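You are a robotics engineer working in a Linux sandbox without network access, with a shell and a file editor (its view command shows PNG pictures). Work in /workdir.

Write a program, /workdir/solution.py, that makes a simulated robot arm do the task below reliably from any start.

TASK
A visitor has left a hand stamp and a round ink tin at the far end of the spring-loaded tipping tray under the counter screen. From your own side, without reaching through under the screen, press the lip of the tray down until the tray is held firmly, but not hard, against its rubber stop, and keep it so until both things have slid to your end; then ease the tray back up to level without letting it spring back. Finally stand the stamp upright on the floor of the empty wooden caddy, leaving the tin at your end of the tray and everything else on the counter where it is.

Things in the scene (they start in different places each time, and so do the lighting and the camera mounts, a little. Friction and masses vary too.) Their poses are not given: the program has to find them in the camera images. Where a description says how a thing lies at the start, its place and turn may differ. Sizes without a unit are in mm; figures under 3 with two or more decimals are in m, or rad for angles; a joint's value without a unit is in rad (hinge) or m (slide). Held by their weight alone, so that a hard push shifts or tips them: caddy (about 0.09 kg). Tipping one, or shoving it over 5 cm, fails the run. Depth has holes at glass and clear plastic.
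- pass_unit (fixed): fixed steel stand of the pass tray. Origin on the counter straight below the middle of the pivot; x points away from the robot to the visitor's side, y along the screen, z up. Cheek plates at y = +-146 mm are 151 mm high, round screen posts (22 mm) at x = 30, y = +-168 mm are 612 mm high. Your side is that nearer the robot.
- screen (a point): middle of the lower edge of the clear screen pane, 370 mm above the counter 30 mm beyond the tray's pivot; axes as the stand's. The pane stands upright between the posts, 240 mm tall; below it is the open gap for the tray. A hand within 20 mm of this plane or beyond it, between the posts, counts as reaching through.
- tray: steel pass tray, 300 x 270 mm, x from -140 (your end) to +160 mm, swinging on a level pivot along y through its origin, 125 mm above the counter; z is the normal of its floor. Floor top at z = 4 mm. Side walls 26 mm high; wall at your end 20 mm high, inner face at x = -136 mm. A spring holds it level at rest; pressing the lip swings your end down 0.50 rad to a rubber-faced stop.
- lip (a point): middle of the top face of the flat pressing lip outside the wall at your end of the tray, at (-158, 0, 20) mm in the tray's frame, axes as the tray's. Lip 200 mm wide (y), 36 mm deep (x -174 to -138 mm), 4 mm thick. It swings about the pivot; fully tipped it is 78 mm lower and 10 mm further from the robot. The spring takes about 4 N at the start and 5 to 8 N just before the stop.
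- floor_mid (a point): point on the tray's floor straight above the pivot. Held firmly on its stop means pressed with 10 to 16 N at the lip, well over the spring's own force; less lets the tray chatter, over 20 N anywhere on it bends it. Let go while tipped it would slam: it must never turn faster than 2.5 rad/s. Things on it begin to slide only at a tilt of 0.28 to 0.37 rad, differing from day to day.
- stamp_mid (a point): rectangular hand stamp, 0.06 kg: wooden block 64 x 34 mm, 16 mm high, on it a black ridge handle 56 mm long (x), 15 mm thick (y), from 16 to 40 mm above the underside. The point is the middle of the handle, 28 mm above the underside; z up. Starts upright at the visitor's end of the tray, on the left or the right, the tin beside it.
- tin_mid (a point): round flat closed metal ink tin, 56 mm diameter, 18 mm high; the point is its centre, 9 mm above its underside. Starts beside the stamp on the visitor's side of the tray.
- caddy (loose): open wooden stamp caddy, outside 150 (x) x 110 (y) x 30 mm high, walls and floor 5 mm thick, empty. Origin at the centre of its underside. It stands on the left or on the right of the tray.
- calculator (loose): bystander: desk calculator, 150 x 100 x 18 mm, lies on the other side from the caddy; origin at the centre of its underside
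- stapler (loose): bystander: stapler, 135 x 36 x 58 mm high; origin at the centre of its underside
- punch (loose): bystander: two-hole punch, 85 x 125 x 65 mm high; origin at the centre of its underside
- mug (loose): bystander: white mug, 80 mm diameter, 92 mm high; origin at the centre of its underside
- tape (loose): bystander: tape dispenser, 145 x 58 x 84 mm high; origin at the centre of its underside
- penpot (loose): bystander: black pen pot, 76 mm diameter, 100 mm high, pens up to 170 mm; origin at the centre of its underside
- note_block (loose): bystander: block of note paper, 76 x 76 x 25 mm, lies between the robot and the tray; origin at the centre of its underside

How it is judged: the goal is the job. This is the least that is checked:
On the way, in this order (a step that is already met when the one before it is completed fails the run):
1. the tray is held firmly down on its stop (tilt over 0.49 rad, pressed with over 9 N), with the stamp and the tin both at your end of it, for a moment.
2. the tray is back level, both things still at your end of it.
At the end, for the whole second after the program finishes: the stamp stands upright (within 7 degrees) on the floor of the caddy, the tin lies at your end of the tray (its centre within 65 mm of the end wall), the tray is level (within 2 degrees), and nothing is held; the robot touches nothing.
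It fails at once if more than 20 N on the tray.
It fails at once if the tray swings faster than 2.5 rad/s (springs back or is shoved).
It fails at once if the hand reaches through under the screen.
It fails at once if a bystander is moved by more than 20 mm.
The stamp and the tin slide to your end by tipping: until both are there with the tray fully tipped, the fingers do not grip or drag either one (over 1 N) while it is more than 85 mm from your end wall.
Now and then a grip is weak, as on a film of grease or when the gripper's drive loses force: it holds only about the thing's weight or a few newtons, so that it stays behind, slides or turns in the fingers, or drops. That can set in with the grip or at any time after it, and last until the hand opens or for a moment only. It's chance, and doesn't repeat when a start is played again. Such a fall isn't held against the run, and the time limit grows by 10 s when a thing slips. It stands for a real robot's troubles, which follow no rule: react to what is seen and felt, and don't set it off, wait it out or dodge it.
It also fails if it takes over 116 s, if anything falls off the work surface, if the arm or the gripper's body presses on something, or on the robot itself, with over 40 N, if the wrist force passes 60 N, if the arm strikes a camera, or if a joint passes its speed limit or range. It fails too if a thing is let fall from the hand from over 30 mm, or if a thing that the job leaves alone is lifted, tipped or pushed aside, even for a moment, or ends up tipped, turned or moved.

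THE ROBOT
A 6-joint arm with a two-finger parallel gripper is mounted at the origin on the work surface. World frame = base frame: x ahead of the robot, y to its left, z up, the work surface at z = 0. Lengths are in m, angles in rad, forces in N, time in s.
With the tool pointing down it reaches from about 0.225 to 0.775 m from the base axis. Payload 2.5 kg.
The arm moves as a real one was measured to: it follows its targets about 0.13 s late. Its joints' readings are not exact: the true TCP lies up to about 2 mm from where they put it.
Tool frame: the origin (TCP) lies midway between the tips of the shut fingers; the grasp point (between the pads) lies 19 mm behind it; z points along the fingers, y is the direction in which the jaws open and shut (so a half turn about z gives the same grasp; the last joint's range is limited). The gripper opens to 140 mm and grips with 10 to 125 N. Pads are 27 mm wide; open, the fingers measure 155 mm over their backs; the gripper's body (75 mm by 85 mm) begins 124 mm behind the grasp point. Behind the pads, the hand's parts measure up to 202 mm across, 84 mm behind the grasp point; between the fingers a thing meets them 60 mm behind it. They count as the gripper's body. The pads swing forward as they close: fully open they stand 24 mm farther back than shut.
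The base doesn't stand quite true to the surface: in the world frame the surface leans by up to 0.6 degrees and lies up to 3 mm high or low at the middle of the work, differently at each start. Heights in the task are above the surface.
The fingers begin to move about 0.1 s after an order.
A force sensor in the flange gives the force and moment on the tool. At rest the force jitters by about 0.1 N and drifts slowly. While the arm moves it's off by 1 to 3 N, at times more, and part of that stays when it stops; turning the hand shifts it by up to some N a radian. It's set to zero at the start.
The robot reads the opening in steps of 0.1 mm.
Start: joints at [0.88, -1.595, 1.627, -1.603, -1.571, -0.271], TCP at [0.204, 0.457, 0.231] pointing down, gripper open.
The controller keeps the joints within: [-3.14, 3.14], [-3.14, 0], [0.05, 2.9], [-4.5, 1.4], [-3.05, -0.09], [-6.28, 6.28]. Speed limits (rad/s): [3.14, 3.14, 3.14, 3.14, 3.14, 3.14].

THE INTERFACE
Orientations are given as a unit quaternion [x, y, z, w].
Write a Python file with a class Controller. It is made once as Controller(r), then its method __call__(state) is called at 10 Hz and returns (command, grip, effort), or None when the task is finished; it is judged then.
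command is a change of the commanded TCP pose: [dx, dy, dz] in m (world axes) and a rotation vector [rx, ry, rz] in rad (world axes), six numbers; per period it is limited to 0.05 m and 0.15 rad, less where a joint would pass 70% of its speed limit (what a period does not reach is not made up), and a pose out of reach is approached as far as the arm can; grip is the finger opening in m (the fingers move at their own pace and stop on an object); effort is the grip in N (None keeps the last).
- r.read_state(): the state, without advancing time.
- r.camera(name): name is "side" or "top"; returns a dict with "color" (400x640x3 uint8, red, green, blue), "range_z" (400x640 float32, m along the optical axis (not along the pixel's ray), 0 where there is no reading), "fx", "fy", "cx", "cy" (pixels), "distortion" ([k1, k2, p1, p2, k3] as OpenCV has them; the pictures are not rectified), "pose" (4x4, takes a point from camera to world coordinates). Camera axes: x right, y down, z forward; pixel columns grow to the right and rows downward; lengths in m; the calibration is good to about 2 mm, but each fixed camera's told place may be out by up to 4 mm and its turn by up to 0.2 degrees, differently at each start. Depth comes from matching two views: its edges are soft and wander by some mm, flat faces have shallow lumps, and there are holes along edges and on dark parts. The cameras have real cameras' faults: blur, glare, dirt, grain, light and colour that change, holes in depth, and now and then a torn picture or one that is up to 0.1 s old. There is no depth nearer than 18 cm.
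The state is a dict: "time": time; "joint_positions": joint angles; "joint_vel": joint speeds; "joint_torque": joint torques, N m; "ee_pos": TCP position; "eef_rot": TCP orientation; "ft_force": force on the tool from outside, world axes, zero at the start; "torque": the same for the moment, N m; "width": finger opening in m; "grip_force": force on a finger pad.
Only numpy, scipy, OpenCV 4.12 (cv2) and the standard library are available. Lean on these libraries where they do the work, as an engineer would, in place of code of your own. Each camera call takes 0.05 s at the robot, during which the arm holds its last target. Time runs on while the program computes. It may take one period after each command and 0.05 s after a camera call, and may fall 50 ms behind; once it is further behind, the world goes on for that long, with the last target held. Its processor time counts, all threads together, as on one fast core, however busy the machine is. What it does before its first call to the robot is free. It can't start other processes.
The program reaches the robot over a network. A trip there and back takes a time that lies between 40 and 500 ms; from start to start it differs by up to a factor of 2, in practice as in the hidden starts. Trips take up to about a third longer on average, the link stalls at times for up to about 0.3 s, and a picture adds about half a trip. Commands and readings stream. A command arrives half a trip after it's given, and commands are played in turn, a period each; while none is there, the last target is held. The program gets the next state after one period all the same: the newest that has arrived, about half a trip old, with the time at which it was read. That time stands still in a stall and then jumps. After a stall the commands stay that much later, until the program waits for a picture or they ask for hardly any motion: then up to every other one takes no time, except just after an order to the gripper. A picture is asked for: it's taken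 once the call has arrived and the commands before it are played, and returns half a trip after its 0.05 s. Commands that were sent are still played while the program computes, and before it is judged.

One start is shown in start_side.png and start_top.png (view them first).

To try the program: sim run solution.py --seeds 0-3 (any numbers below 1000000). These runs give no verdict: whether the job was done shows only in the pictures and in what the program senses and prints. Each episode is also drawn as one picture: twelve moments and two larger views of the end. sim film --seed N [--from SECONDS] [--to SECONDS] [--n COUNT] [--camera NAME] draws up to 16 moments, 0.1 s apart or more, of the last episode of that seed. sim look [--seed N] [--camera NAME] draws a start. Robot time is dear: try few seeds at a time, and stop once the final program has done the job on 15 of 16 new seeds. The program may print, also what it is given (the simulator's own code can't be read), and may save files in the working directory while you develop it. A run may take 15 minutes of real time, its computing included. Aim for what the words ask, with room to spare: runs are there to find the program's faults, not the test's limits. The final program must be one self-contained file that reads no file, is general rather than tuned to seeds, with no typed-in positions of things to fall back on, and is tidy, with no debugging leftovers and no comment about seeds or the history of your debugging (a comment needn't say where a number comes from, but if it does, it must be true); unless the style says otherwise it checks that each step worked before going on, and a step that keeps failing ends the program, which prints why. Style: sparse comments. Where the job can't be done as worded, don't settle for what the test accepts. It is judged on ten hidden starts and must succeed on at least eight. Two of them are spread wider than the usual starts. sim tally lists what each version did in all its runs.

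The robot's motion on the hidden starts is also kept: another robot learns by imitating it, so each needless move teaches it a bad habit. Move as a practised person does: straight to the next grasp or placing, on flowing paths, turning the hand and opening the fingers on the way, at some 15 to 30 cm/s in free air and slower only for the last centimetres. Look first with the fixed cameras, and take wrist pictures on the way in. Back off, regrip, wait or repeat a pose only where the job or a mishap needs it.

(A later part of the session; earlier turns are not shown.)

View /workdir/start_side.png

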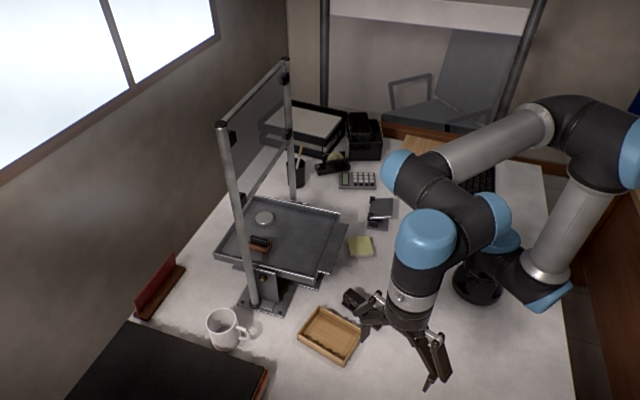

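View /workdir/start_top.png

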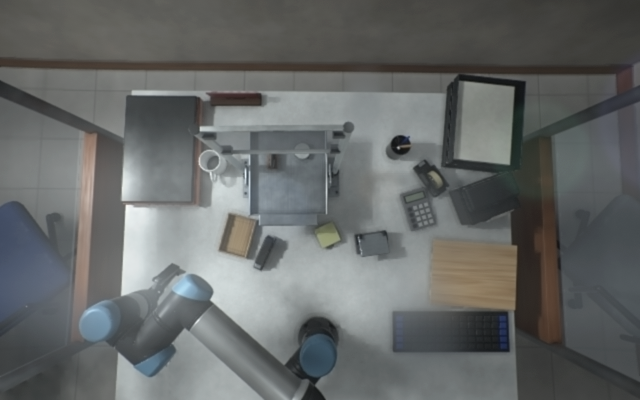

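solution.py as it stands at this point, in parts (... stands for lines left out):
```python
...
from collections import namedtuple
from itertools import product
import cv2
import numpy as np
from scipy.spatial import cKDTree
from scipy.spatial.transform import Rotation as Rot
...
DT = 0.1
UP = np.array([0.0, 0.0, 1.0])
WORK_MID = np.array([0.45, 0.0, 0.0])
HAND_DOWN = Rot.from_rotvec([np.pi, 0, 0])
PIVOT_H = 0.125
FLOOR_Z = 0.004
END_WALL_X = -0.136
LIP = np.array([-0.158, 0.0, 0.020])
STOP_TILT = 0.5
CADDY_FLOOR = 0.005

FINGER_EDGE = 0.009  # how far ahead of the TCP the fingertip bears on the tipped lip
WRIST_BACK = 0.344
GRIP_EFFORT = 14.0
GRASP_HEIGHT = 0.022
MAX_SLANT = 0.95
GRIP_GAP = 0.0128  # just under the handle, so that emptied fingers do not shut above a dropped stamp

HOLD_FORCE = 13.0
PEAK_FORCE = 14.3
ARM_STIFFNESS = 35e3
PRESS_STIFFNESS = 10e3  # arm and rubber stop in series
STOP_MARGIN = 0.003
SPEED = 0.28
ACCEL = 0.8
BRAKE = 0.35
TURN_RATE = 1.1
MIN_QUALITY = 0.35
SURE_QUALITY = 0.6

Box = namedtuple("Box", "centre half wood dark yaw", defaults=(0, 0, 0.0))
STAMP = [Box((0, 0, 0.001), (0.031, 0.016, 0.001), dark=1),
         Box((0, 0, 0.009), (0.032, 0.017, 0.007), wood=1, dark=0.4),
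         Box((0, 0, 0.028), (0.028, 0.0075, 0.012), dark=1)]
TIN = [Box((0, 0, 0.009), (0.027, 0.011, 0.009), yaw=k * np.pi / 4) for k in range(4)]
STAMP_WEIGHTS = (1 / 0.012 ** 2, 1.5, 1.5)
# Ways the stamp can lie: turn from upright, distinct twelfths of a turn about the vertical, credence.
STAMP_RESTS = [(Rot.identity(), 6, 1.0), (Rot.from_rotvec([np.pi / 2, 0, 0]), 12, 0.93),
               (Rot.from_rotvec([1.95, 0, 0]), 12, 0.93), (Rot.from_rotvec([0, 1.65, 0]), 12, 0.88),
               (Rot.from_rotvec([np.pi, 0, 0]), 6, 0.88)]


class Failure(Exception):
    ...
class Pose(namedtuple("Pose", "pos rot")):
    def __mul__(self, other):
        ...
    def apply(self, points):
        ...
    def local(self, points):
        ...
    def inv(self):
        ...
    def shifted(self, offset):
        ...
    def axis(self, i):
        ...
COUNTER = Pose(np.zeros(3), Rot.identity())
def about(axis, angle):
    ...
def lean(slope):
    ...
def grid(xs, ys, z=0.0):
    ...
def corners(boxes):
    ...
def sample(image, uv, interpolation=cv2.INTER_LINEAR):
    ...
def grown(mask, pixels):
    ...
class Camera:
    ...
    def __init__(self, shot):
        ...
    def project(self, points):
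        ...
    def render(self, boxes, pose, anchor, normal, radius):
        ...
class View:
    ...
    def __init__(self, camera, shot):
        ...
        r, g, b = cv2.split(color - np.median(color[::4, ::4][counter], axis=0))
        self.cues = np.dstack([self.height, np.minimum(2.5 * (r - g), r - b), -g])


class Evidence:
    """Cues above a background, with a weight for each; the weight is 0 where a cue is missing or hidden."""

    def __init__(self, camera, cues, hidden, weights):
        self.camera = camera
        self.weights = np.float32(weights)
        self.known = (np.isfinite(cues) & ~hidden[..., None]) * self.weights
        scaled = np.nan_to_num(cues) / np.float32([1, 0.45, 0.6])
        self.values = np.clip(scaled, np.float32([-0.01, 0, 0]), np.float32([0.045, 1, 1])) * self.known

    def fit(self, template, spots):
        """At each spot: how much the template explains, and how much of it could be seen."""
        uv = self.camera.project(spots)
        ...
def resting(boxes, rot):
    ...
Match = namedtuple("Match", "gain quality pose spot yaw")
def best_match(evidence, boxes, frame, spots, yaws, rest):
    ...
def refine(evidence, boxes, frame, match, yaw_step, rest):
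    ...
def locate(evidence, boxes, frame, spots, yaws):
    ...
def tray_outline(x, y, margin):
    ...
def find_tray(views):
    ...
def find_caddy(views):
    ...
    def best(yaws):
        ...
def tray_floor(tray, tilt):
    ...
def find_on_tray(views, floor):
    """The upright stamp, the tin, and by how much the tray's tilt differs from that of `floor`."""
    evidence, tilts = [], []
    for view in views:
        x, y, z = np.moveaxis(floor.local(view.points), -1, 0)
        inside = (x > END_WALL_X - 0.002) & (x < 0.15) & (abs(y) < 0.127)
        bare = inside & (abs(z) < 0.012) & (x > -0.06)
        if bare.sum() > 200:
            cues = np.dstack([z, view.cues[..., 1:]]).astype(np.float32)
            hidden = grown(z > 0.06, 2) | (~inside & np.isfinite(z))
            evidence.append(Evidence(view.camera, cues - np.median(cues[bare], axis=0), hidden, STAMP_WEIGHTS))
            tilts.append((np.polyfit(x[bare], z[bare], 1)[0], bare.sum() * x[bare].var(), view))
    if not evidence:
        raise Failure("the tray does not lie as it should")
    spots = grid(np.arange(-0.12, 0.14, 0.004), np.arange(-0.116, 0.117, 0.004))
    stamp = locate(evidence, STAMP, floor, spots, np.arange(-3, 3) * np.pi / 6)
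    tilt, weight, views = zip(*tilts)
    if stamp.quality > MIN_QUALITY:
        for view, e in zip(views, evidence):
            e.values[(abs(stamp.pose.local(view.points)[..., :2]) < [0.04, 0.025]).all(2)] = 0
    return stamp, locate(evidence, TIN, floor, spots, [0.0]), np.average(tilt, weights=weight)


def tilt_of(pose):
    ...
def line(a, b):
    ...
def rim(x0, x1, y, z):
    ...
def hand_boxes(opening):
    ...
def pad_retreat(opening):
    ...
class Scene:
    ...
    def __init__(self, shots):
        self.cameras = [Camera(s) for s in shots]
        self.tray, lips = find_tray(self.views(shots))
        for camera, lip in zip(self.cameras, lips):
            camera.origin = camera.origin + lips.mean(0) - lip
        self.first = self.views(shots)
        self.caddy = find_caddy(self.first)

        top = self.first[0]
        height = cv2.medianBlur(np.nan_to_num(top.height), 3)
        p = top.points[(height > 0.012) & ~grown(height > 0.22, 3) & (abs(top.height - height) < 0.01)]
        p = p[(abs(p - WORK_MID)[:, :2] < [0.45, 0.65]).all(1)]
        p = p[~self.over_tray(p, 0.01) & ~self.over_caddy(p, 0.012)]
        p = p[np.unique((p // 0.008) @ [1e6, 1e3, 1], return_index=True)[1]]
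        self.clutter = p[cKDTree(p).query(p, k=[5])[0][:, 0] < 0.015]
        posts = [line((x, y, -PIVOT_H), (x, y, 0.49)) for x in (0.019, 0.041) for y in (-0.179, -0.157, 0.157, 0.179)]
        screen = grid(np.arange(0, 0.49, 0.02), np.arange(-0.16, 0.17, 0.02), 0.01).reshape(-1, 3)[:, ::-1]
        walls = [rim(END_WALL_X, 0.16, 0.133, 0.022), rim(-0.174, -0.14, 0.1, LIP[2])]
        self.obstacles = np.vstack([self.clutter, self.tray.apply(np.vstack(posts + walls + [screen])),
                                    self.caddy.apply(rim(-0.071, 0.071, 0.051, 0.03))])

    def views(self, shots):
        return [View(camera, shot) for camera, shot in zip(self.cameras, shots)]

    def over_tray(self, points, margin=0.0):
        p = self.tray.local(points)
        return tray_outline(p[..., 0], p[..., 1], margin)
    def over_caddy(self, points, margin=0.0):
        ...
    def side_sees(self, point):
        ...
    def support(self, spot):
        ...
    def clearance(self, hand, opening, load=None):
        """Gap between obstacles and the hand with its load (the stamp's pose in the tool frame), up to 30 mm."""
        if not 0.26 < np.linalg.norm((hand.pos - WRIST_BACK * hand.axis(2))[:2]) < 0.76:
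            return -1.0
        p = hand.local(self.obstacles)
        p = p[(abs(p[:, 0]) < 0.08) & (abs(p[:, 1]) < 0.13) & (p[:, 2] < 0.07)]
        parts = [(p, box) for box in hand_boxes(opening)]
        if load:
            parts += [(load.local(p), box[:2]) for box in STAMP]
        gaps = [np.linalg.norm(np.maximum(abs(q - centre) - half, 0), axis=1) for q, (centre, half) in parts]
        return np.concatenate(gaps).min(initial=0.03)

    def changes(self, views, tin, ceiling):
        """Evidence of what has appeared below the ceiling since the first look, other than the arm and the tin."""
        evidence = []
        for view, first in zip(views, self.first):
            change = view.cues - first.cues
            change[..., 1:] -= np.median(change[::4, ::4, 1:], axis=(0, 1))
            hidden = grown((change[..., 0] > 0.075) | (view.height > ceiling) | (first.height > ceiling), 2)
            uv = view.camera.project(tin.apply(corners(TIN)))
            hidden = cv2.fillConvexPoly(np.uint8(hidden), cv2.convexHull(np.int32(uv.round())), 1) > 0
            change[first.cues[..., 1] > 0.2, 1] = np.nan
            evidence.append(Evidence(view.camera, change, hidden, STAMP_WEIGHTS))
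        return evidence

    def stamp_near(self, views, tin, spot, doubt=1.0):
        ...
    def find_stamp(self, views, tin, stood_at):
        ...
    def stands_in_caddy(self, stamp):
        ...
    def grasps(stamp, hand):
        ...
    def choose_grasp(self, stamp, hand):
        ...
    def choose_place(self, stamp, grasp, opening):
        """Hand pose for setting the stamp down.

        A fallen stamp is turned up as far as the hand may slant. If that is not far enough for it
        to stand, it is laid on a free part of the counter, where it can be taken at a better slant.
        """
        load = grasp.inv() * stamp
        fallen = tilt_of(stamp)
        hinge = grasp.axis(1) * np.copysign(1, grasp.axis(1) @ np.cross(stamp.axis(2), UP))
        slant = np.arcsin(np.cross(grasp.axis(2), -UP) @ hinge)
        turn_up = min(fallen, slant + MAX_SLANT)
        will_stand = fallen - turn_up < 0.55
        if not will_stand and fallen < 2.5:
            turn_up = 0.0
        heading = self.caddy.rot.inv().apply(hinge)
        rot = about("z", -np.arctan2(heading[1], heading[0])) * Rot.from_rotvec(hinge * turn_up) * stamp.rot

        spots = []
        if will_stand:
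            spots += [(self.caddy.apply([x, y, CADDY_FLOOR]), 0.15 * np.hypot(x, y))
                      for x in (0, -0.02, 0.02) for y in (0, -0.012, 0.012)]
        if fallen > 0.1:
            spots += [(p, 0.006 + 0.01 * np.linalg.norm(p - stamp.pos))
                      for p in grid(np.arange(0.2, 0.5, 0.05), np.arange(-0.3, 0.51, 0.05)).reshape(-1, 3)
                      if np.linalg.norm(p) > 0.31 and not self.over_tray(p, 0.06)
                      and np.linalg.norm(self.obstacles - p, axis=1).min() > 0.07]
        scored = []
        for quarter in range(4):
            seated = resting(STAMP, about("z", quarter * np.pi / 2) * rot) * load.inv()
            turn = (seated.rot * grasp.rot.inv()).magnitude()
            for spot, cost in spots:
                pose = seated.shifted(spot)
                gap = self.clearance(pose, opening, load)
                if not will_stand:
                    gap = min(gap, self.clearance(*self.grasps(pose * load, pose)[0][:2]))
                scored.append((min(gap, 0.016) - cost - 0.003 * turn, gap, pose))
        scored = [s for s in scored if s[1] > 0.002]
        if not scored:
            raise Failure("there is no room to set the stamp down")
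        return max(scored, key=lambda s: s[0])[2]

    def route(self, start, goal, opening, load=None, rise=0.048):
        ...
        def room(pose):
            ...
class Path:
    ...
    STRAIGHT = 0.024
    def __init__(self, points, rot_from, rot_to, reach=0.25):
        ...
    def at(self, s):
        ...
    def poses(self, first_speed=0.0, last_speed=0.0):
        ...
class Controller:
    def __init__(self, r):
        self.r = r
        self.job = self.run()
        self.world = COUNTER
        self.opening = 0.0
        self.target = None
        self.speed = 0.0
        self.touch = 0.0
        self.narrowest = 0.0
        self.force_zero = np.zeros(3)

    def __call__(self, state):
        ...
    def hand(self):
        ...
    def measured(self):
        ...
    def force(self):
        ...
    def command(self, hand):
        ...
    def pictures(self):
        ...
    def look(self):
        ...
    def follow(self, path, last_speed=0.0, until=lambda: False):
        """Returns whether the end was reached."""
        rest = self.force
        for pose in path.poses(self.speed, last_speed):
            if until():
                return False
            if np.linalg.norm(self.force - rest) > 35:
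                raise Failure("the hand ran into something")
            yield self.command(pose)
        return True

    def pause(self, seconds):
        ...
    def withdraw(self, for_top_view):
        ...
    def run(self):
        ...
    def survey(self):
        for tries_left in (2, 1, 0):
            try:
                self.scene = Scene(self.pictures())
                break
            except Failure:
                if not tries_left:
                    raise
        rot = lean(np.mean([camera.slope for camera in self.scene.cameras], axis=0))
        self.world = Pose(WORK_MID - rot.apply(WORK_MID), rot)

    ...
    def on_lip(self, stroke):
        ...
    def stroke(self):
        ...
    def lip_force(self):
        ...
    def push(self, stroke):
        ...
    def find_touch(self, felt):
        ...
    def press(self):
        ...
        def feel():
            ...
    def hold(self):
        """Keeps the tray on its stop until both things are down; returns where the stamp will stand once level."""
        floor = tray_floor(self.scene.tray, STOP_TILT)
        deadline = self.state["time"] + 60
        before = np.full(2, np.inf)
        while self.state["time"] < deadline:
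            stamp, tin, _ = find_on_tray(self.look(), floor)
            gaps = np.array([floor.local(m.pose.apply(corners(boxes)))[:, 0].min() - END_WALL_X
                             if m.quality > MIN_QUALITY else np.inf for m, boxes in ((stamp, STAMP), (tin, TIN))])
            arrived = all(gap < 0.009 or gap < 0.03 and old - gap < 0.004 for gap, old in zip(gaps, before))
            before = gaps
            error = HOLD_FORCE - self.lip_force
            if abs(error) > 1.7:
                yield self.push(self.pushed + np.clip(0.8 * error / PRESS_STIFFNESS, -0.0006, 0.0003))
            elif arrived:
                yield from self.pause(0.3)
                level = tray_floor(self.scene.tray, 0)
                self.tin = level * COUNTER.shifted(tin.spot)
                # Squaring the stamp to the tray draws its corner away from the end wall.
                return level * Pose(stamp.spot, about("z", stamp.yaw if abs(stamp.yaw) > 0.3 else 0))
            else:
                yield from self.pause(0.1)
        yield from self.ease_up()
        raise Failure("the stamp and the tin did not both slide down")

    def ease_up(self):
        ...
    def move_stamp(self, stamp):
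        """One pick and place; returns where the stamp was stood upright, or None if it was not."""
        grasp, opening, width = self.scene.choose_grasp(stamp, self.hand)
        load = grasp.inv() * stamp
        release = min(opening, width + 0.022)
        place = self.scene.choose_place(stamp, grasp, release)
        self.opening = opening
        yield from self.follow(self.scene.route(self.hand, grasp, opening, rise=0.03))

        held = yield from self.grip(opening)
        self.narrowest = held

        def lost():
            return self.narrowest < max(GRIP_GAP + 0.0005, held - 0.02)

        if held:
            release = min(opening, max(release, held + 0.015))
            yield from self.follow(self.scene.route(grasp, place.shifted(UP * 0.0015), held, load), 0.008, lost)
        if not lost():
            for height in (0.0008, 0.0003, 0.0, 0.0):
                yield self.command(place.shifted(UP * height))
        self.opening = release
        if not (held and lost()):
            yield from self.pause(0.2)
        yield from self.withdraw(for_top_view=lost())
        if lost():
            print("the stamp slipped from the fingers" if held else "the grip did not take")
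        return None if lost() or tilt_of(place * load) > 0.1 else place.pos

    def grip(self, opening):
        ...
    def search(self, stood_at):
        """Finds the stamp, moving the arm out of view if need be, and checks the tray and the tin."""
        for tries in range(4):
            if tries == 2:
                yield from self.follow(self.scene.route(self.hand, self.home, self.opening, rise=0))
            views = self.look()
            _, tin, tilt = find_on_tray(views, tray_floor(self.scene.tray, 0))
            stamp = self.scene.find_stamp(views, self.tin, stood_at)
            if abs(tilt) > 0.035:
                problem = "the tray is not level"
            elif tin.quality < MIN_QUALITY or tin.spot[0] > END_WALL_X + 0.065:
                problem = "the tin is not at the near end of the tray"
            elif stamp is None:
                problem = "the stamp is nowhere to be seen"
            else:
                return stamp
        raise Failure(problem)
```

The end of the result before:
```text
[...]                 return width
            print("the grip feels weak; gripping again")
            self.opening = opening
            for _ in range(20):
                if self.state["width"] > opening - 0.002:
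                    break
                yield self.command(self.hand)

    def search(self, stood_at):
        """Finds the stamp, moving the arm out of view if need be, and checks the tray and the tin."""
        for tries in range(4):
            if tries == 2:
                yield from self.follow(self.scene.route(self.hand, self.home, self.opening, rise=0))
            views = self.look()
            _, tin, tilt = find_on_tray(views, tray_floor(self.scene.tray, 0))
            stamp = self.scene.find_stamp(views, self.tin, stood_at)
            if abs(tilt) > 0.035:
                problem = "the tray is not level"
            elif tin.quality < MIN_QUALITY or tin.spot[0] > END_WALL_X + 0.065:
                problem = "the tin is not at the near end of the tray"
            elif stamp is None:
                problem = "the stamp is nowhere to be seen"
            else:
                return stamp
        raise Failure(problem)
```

```bash
cd /workdir; python3 - <<'E'
s=open('solution.py').read()
def rep(a,b):
    global s
    assert a in s,a
    s=s.replace(a,b)
rep('''        """Returns whether the end was reached."""
''','')
rep('''            if until():
                return False
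            if np.linalg.norm(self.force - rest) > 35:
                raise Failure("the hand ran into something")
            yield self.command(pose)
        return True
''','''            if until():
                return
            if np.linalg.norm(self.force - rest) > 45:
                raise Failure("the hand ran into something")
            yield self.command(pose)
''')
rep('''            if abs(error) > 1.7:
                yield self.push(self.pushed + np.clip(0.8 * error / PRESS_STIFFNESS, -0.0006, 0.0003))
            elif arrived:
                yield from self.pause(0.3)
''','''            yield self.push(self.pushed + np.clip(0.7 * error / PRESS_STIFFNESS, -0.0006, 0.0002))
            if arrived and abs(error) < 1.8:
                yield from self.pause(0.3)
''')
rep('''            else:
                yield from self.pause(0.1)
''','')
rep("return None if lost() or tilt_of(place * load) > 0.1 else place.pos","return None if lost() or abs(held - width) > 0.004 or tilt_of(place * load) > 0.1 else place.pos")
rep("elif tin.quality < MIN_QUALITY or tin.spot[0] > END_WALL_X + 0.065:","elif tin.quality > SURE_QUALITY and tin.spot[0] > END_WALL_X + 0.065:")
rep('"the tin is not at the near end of the tray"','"the tin has left the near end of the tray"')
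rep('''                self.scene = Scene(self.pictures())
                break
''','''                self.scene = Scene(self.pictures())
                if self.scene.mismatch < 0.013:
                    break
''')
rep('''        for camera, lip in zip(self.cameras, lips):''','''        self.mismatch = np.linalg.norm(lips[0] - lips[1])
        for camera, lip in zip(self.cameras, lips):''')
a=s.index("        posts = [line("); b=s.index("    def views(")
s=s[:a]+'''
        posts = [line((x, y, -PIVOT_H), (x, y, 0.49)) for x in (0.019, 0.041) for y in (-0.179, -0.157, 0.157, 0.179)]
        pane = grid(np.arange(0, 0.49, 0.02), np.arange(-0.16, 0.17, 0.02), 0.03).reshape(-1, 3)[:, ::-1]
        self.screen = self.tray.apply(np.vstack(posts + [pane]))
        no_further = pane - [0.02, 0, 0]
        walls = [rim(END_WALL_X, 0.16, 0.133, 0.022), rim(-0.174, -0.14, 0.1, LIP[2])]
        self.obstacles = np.vstack([self.clutter, self.tray.apply(np.vstack(posts + walls + [no_further])),
                                    self.caddy.apply(rim(-0.071, 0.071, 0.051, 0.03))])

'''+s[b:]
rep('''        """Gap between obstacles and the hand with its load (the stamp's pose in the tool frame), up to 30 mm."""
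        if not 0.26 < np.linalg.norm((hand.pos - WRIST_BACK * hand.axis(2))[:2]) < 0.76:
            return -1.0
''','''        """Gap between obstacles and the hand with its load (the stamp's pose in the tool frame), up to 30 mm."""
        wrist = hand.pos - WRIST_BACK * hand.axis(2)
        reach = np.linalg.norm(wrist[:2])
        if not 0.26 < reach < 0.76:
            return -1.0
        left = about("z", np.arctan2(wrist[1], wrist[0]) - np.arcsin(WRIST_ASIDE / reach)).apply([0, 1, 0])
        inward = np.cross(left, hand.axis(2))
        q = self.screen - wrist - WRIST_LINK * inward / np.linalg.norm(inward)
        housing = np.linalg.norm(q - np.outer((q @ left).clip(-WRIST_ASIDE - 0.02, 0), left), axis=1) - 0.045

''')
rep("return np.concatenate(gaps).min(initial=0.03)","return np.concatenate(gaps + [housing]).min(initial=0.03)")
rep("WRIST_BACK = 0.344\n","WRIST_BACK = 0.344\nWRIST_LINK = 0.1\nWRIST_ASIDE = 0.133\n")
rep("for x in (0, -0.02, 0.02) for y","for x in (0, -0.015, 0.015, -0.028, 0.028) for y")
rep('''    def __init__(self, camera, cues, hidden, weights):
        self.camera = camera
        self.weights = np.float32(weights)
        self.known = (np.isfinite(cues) & ~hidden[..., None]) * self.weights
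''','''    def __init__(self, camera, cues, hidden):
        self.camera = camera
        self.known = (np.isfinite(cues) & ~hidden[..., None]) * CUE_WEIGHTS
''')
rep(", hidden, STAMP_WEIGHTS)",", hidden)"); rep("e.weights","CUE_WEIGHTS")
rep("STAMP_WEIGHTS = (1 / 0.012 ** 2, 1.5, 1.5)","CUE_WEIGHTS = np.float32([1 / 0.012 ** 2, 1.5, 1.5])"); rep("STAMP_WEIGHTS","CUE_WEIGHTS")
rep("        self.target = None\n        self.speed = 0.0\n        self.touch = 0.0\n","        self.state = self.target = self.scene = self.home = self.tin = None\n        self.speed = 0.0\n        self.pushed = 0.0\n        self.touch = 0.0\n")
open('solution.py','w').write(s)
h=open('harness.txt').read().replace("hasattr(s,'scene')","s.scene is not None"); open('harness.txt','w').write(h)
E
cat > plan2.py <<'E'
import pickle,glob,collections
from solution import *
import solution as S
np.set_printoptions(precision=3,suppress=True)
rng=np.random.default_rng(1); res=collections.Counter()
home=Pose(np.array([.204,.457,.231]),Rot.from_quat([.839,.544,0,0]))
fc=S.find_caddy
for fn in sorted(glob.glob('data/st*')):
    sh=pickle.load(open(fn,'rb'))['shots'][0][1]
    for k in range(5):
        def wide(v):
            c=fc(v)
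            return c if k==0 else Pose(c.pos+[rng.uniform(-.03,.05),rng.uniform(-.03,.03),0],about('z',rng.uniform(-.4,.4))*c.rot)
        S.find_caddy=wide; sc=Scene(sh)
        lip=sc.tray*Pose(LIP+[-.009,0,.006],HAND_DOWN)
        try:
            sc.route(home,lip,0,rise=0)
            st=tray_floor(sc.tray,0)*COUNTER.shifted([-.102,rng.choice([-.07,.07]),0]); g,op,w=sc.choose_grasp(st,lip); pl=sc.choose_place(st,g,.037); sc.route(lip,g,op,rise=.03)
            p=sc.route(g,pl,.0143,g.inv()*st); gap=sc.clearance(pl,.037,g.inv()*st); res['ok']+=1
            if gap<.016 or p.points[:,2].max()>.2 or (pl.rot*g.rot.inv()).magnitude()>.8: print(k,sc.tray.local(sc.caddy.pos)[:2],'gap %.3f top %.3f turn %.2f'%(gap,p.points[:,2].max(),(pl.rot*g.rot.inv()).magnitude()),sc.caddy.local(pl.pos)[:2])
        except Failure as e: print(k,sc.tray.local(sc.caddy.pos)[:2],e); res['fail']+=1
    res['mm>8']+=sc.mismatch>.008; res['mm>13']+=sc.mismatch>.013
print(res)
E
export OMP_NUM_THREADS=1; python3 plan2.py; sed -n 335,660p solution.py; awk 'length>120' solution.py
```

```text
3 [-0.021  0.423] gap 0.016 top 0.199 turn 0.33 [0. 0.]
2 [-0.15   0.201] gap 0.021 top 0.199 turn 1.51 [0. 0.]
1 [-0.196  0.173] gap 0.021 top 0.199 turn 1.24 [-0.  0.]
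2 [-0.216  0.176] gap 0.021 top 0.199 turn 1.13 [-0.  0.]
Counter({'ok': 120, 'mm>8': np.int64(12), 'mm>13': np.int64(4)})

def tray_floor(tray, tilt):
    return tray * Pose(np.zeros(3), about("y", -tilt)) * COUNTER.shifted(UP * FLOOR_Z)


def find_on_tray(views, floor):
    """The upright stamp, the tin, and by how much the tray's tilt differs from that of `floor`."""
    evidence, tilts = [], []
    for view in views:
        x, y, z = np.moveaxis(floor.local(view.points), -1, 0)
        inside = (x > END_WALL_X - 0.002) & (x < 0.15) & (abs(y) < 0.127)
        bare = inside & (abs(z) < 0.012) & (x > -0.06)
        if bare.sum() > 200:
            cues = np.dstack([z, view.cues[..., 1:]]).astype(np.float32)
            hidden = grown(z > 0.06, 2) | (~inside & np.isfinite(z))
            evidence.append(Evidence(view.camera, cues - np.median(cues[bare], axis=0), hidden))
            tilts.append((np.polyfit(x[bare], z[bare], 1)[0], bare.sum() * x[bare].var(), view))
    if not evidence:
        raise Failure("the tray does not lie as it should")
    spots = grid(np.arange(-0.12, 0.14, 0.004), np.arange(-0.116, 0.117, 0.004))
    stamp = locate(evidence, STAMP, floor, spots, np.arange(-3, 3) * np.pi / 6)
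    tilt, weight, views = zip(*tilts)
    if stamp.quality > MIN_QUALITY:
        for view, e in zip(views, evidence):
            e.values[(abs(stamp.pose.local(view.points)[..., :2]) < [0.04, 0.025]).all(2)] = 0
    return stamp, locate(evidence, TIN, floor, spots, [0.0]), np.average(tilt, weights=weight)


def tilt_of(pose):
    return np.arccos(np.clip(pose.axis(2)[2], -1, 1))


def line(a, b):
    return np.linspace(a, b, int(np.linalg.norm(np.subtract(b, a)) / 0.006) + 2)


def rim(x0, x1, y, z):
    ends = [(x0, -y, z), (x1, -y, z), (x1, y, z), (x0, y, z)]
    return np.vstack([line(a, b) for a, b in zip(ends, ends[1:] + ends[:1])])


def hand_boxes(opening):
    """Fingers, their linkage and the wrist, as (centre, half size) in the tool frame."""
    w = opening / 2
    parts = [(pad_retreat(opening), 0.045, 0.014, w + 0.01), (0.045, 0.08, 0.016, w + 0.033),
             (0.08, 0.145, 0.022, 0.065 + 0.52 * w), (0.145, 0.41, 0.048, 0.048)]
    return [((0, 0, -(a + b) / 2), (x, y, (b - a) / 2)) for a, b, x, y in parts]


def pad_retreat(opening):
    return 0.024 * (opening / 0.14) ** 2


class Scene:
    """The counter as first seen: the tray, the caddy and what else stands in the way."""

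    def __init__(self, shots):
        self.cameras = [Camera(s) for s in shots]
        self.tray, lips = find_tray(self.views(shots))
        self.mismatch = np.linalg.norm(lips[0] - lips[1])
        for camera, lip in zip(self.cameras, lips):
            camera.origin = camera.origin + lips.mean(0) - lip
        self.first = self.views(shots)
        self.caddy = find_caddy(self.first)

        top = self.first[0]
        height = cv2.medianBlur(np.nan_to_num(top.height), 3)
        p = top.points[(height > 0.012) & ~grown(height > 0.22, 3) & (abs(top.height - height) < 0.01)]
        p = p[(abs(p - WORK_MID)[:, :2] < [0.45, 0.65]).all(1)]
        p = p[~self.over_tray(p, 0.01) & ~self.over_caddy(p, 0.012)]
        p = p[np.unique((p // 0.008) @ [1e6, 1e3, 1], return_index=True)[1]]
        self.clutter = p[cKDTree(p).query(p, k=[5])[0][:, 0] < 0.015]

        posts = [line((x, y, -PIVOT_H), (x, y, 0.49)) for x in (0.019, 0.041) for y in (-0.179, -0.157, 0.157, 0.179)]
        pane = grid(np.arange(0, 0.49, 0.02), np.arange(-0.16, 0.17, 0.02), 0.03).reshape(-1, 3)[:, ::-1]
        self.screen = self.tray.apply(np.vstack(posts + [pane]))
        no_further = pane - [0.02, 0, 0]
        walls = [rim(END_WALL_X, 0.16, 0.133, 0.022), rim(-0.174, -0.14, 0.1, LIP[2])]
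        self.obstacles = np.vstack([self.clutter, self.tray.apply(np.vstack(posts + walls + [no_further])),
                                    self.caddy.apply(rim(-0.071, 0.071, 0.051, 0.03))])

    def views(self, shots):
        return [View(camera, shot) for camera, shot in zip(self.cameras, shots)]

    def over_tray(self, points, margin=0.0):
        p = self.tray.local(points)
        return tray_outline(p[..., 0], p[..., 1], margin)

    def over_caddy(self, points, margin=0.0):
        return (abs(self.caddy.local(points)[..., :2]) < np.add([0.075, 0.055], margin)).all(-1)

    def side_sees(self, point):
        view = self.first[1]
        u, v = np.int32(view.camera.project(point))
        patch = view.height[max(v - 8, 0):v + 9, max(u - 12, 0):u + 13]
        return patch.shape == (17, 25) and (patch > point[2] + 0.04).mean() < 0.15

    def support(self, spot):
        """Height of whatever a thing at this spot rests on."""
        if self.over_tray(spot) and spot[2] > 0.1:
            return PIVOT_H + FLOOR_Z
        if self.over_caddy(spot):
            return CADDY_FLOOR
        under = self.clutter[np.linalg.norm((self.clutter - spot)[:, :2], axis=1) < 0.016]
        return np.median(under[:, 2]) if len(under) > 8 else 0.0

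    def clearance(self, hand, opening, load=None):
        """Gap between obstacles and the hand with its load (the stamp's pose in the tool frame), up to 30 mm."""
        wrist = hand.pos - WRIST_BACK * hand.axis(2)
        reach = np.linalg.norm(wrist[:2])
        if not 0.26 < reach < 0.76:
            return -1.0
        left = about("z", np.arctan2(wrist[1], wrist[0]) - np.arcsin(WRIST_ASIDE / reach)).apply([0, 1, 0])
        inward = np.cross(left, hand.axis(2))
        q = self.screen - wrist - WRIST_LINK * inward / np.linalg.norm(inward)
        housing = np.linalg.norm(q - np.outer((q @ left).clip(-WRIST_ASIDE - 0.02, 0), left), axis=1) - 0.045

        p = hand.local(self.obstacles)
        p = p[(abs(p[:, 0]) < 0.08) & (abs(p[:, 1]) < 0.13) & (p[:, 2] < 0.07)]
        parts = [(p, box) for box in hand_boxes(opening)]
        if load:
            parts += [(load.local(p), box[:2]) for box in STAMP]
        gaps = [np.linalg.norm(np.maximum(abs(q - centre) - half, 0), axis=1) for q, (centre, half) in parts]
        return np.concatenate(gaps + [housing]).min(initial=0.03)

    def changes(self, views, tin, ceiling):
        """Evidence of what has appeared below the ceiling since the first look, other than the arm and the tin."""
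        evidence = []
        for view, first in zip(views, self.first):
            change = view.cues - first.cues
            change[..., 1:] -= np.median(change[::4, ::4, 1:], axis=(0, 1))
            hidden = grown((change[..., 0] > 0.075) | (view.height > ceiling) | (first.height > ceiling), 2)
            uv = view.camera.project(tin.apply(corners(TIN)))
            hidden = cv2.fillConvexPoly(np.uint8(hidden), cv2.convexHull(np.int32(uv.round())), 1) > 0
            change[first.cues[..., 1] > 0.2, 1] = np.nan
            evidence.append(Evidence(view.camera, change, hidden))
        return evidence

    def stamp_near(self, views, tin, spot, doubt=1.0):
        """Best match near the spot; more doubt asks for more proof that the stamp has fallen over."""
        base = self.support(spot)
        evidence = self.changes(views, tin, base + 0.08)
        spots = np.r_[spot[:2], base] + grid(*[np.linspace(-0.036, 0.036, 25)] * 2)
        rough = [(best_match(evidence, STAMP, COUNTER, spots, np.arange(turns) * np.pi / 6, rest), rest, odds ** doubt)
                 for rest, turns, odds in STAMP_RESTS]
        rough.sort(key=lambda r: -r[0].gain * r[2])
        fine = [(refine(evidence, STAMP, COUNTER, match, np.pi / 6, rest), odds) for match, rest, odds in rough[:2]]
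        return max(fine, key=lambda f: f[0].gain * f[1])[0]

    def find_stamp(self, views, tin, stood_at):
        """The stamp however it lies: where it was stood, or else wherever something small and new stands out."""
        matches = [] if stood_at is None else [self.stamp_near(views, tin, stood_at, doubt=4.0)]
        if matches and matches[0].quality > MIN_QUALITY:
            return matches[0].pose
        marks = []
        for view, e in zip(views, self.changes(views, tin, 0.22)):
            raised, tinted = (cv2.GaussianBlur(c, (0, 0), 3) for c in (e.values[..., 0], e.values[..., 1:].sum(2)))
            near = (abs(view.points - WORK_MID)[..., :2] < [0.3, 0.58]).all(2) & (view.height > 0)
            mark = np.maximum(raised / CUE_WEIGHTS[0] - 0.004, 0) * tinted * near
            for _ in range(2):
                _, strength, _, (u, v) = cv2.minMaxLoc(mark)
                marks.append((strength, view.points[v, u]))
                cv2.circle(mark, (u, v), 15, 0, -1)
        tried = []
        for strength, spot in sorted(marks, key=lambda m: -m[0]):
            if strength > 0.002 and all(np.linalg.norm(spot - t) > 0.035 for t in tried):
                tried.append(spot)
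                matches.append(self.stamp_near(views, tin, spot))
                if matches[-1].quality > SURE_QUALITY:
                    break
        matches = [m for m in matches if m.quality > MIN_QUALITY]
        return max(matches, key=lambda m: m.gain).pose if matches else None

    def stands_in_caddy(self, stamp):
        return tilt_of(stamp) < 0.1 and self.over_caddy(stamp.apply(corners(STAMP)), 0.002).all()

    @staticmethod
    def grasps(stamp, hand):
        """(hand pose, opening, width, cost), the best first. A fallen stamp is taken aslant, to be turned up."""
        if tilt_of(stamp) < 0.1:
            tips = stamp.apply(UP * GRASP_HEIGHT)
            options = [(stamp.axis(1), 0, 0.05, 0.015, 0), (stamp.axis(1), 0, 0.036, 0.015, 0.003),
                       (stamp.axis(0), 0, 0.08, 0.056, 0.006)]
        else:
            tips = stamp.apply(UP * 0.014)
            hinge = np.cross(stamp.axis(2), UP)
            hinge = hinge / np.linalg.norm(hinge) if np.linalg.norm(hinge) > 0.1 else stamp.axis(0)
            width = np.ptp(corners(STAMP) @ stamp.rot.inv().apply(hinge))
            options = [(hinge, slant, width + 0.026, width, 0.008 * (0.8 - slant))
                       for slant in (0.8, 0.65, 0.5, 0.25, 0.0, -0.3)]
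        grasps = []
        for jaws, slant, opening, width, cost in options:
            z = Rot.from_rotvec(-slant * jaws).apply(-UP)
            y = jaws * np.copysign(1, jaws @ hand.axis(1))
            pose = Pose(tips + z * pad_retreat(width), Rot.from_matrix(np.c_[np.cross(y, z), y, z]))
            grasps.append((pose, opening, width, cost))
        return grasps

    def choose_grasp(self, stamp, hand):
        scored = [(self.clearance(pose, opening), cost, (pose, opening, width))
                  for pose, opening, width, cost in self.grasps(stamp, hand)]
        scored = [(min(gap, 0.012) - cost, grasp) for gap, cost, grasp in scored if gap > 0]
        if not scored:
            raise Failure("the stamp lies where the hand cannot get at it")
        return max(scored, key=lambda s: s[0])[1]

    def choose_place(self, stamp, grasp, opening):
        """Hand pose for setting the stamp down.

        A fallen stamp is turned up as far as the hand may slant. If that is not far enough for it
        to stand, it is laid on a free part of the counter, where it can be taken at a better slant.
        """
        load = grasp.inv() * stamp
        fallen = tilt_of(stamp)
        hinge = grasp.axis(1) * np.copysign(1, grasp.axis(1) @ np.cross(stamp.axis(2), UP))
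        slant = np.arcsin(np.cross(grasp.axis(2), -UP) @ hinge)
        turn_up = min(fallen, slant + MAX_SLANT)
        will_stand = fallen - turn_up < 0.55
        if not will_stand and fallen < 2.5:
            turn_up = 0.0
        heading = self.caddy.rot.inv().apply(hinge)
        rot = about("z", -np.arctan2(heading[1], heading[0])) * Rot.from_rotvec(hinge * turn_up) * stamp.rot

        spots = []
        if will_stand:
            spots += [(self.caddy.apply([x, y, CADDY_FLOOR]), 0.15 * np.hypot(x, y))
                      for x in (0, -0.015, 0.015, -0.028, 0.028) for y in (0, -0.012, 0.012)]
        if fallen > 0.1:
            spots += [(p, 0.006 + 0.01 * np.linalg.norm(p - stamp.pos))
                      for p in grid(np.arange(0.2, 0.5, 0.05), np.arange(-0.3, 0.51, 0.05)).reshape(-1, 3)
                      if np.linalg.norm(p) > 0.31 and not self.over_tray(p, 0.06)
                      and np.linalg.norm(self.obstacles - p, axis=1).min() > 0.07]
        scored = []
        for quarter in range(4):
            seated = resting(STAMP, about("z", quarter * np.pi / 2) * rot) * load.inv()
            turn = (seated.rot * grasp.rot.inv()).magnitude()
            for spot, cost in spots:
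                pose = seated.shifted(spot)
                gap = self.clearance(pose, opening, load)
                if not will_stand:
                    gap = min(gap, self.clearance(*self.grasps(pose * load, pose)[0][:2]))
                scored.append((min(gap, 0.016) - cost - 0.003 * turn, gap, pose))
        scored = [s for s in scored if s[1] > 0.002]
        if not scored:
            raise Failure("there is no room to set the stamp down")
        return max(scored, key=lambda s: s[0])[2]

    def route(self, start, goal, opening, load=None, rise=0.048):
        """A rounded path up, across and down that keeps clear of things."""
        def room(pose):
            for end in (start, goal):
                if np.linalg.norm((pose.pos - end.pos)[:2]) < 0.012 and (pose.rot * end.rot.inv()).magnitude() < 0.1:
                    return self.clearance(pose, opening) * 4  # straight over either end, less will do
            return self.clearance(pose, opening, load)

        ways = []
        for extra, inward, reach in product((0, 0.04, 0.09, 0.16), (0, 0.1), (0.25, 0.04)):
            top = max(start.pos[2] + rise, goal.pos[2] + 0.045) + extra
            points = [start.pos, np.r_[start.pos[:2], top], np.r_[goal.pos[:2], top], goal.pos]
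            if inward:
                points.insert(2, (points[1] + points[2]) / 2 - inward * self.tray.axis(0))
            path = Path(points, start.rot, goal.rot, reach)
            gap = min(room(pose) for pose in path.poses())
            if gap > 0.012:
                return path
            ways.append((gap - 0.02 * path.length, gap, path))
        ways = [way for way in ways if way[1] > 0]
        if not ways:
            raise Failure("there is no free way for the hand")
        return max(ways, key=lambda way: way[0])[2]


class Path:
    """A polyline with rounded corners; the hand turns between the first and the last straight piece."""

    STRAIGHT = 0.024

    def __init__(self, points, rot_from, rot_to, reach=0.25):
        points = [p for i, p in enumerate(points) if i == 0 or np.linalg.norm(p - points[i - 1]) > 1e-4]
        curve = [points[0]]
        t = np.linspace(0, 1, 60)[:, None]
        for i in range(1, len(points) - 1):
            ends = []
            for j in (i - 1, i + 1):
                leg = points[j] - points[i]
                length = np.linalg.norm(leg)
                room = max(length - self.STRAIGHT, 0.3 * length) if j in (0, len(points) - 1) else length / 2
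                ends.append(points[i] + leg / length * min(room, reach))
            curve += list((1 - t) ** 2 * ends[0] + 2 * t * (1 - t) * points[i] + t ** 2 * ends[1])
        curve = np.array(curve + [points[-1]])
        along = np.r_[0, np.linalg.norm(np.diff(curve, axis=0), axis=1).cumsum()]
        self.length = max(along[-1], 1e-4)
        self.s = np.linspace(0, self.length, int(self.length / 0.001) + 3)
        self.points = np.column_stack([np.interp(self.s, along, c) for c in curve.T])
        self.rot, self.turn = rot_from, (rot_to * rot_from.inv()).as_rotvec()
        skip = min(self.STRAIGHT, self.length / 4)
        u = np.clip((self.s - skip) / (self.length - 2 * skip), 0, 1)
        self.share = u * u * (3 - 2 * u)

    def at(self, s):
        return Pose(np.array([np.interp(s, self.s, c) for c in self.points.T]),
                    Rot.from_rotvec(self.turn * np.interp(s, self.s, self.share)) * self.rot)

    def poses(self, first_speed=0.0, last_speed=0.0):
        """One pose for each control period."""
        ds = self.s[1]
        bend = np.linalg.norm(np.gradient(np.gradient(self.points, ds, axis=0), ds, axis=0), axis=1)
        spin = np.gradient(self.share, ds) * np.linalg.norm(self.turn)
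        v = np.minimum.reduce([np.sqrt(ACCEL / (bend + 1e-6)), TURN_RATE / (spin + 1e-6),
                               np.sqrt(last_speed ** 2 + 2 * BRAKE * (self.length - self.s))]).clip(0, SPEED)
        v[0] = first_speed
        ramp = 2 * ACCEL * self.s
        squared = np.minimum.accumulate(v ** 2 - ramp) + ramp
        v = np.sqrt(np.maximum(np.minimum.accumulate((squared + ramp)[::-1])[::-1] - ramp, 0))
        times = np.r_[0, (2 * ds / (v[1:] + v[:-1])).cumsum()]
        ticks = np.linspace(0, times[-1], int(np.ceil(times[-1] / DT)) + 1)[1:]
        return [self.at(s) for s in np.interp(ticks, times, self.s)]


class Controller:
    def __init__(self, r):
        self.r = r
        self.job = self.run()
        self.world = COUNTER
        self.opening = 0.0
        self.state = self.target = self.scene = self.home = self.tin = None
            wall, inner, outer = (m / m.sum() for m in (abs(out + 0.003) < 0.006, out < -0.018, abs(out - 0.02) < 0.007))
```

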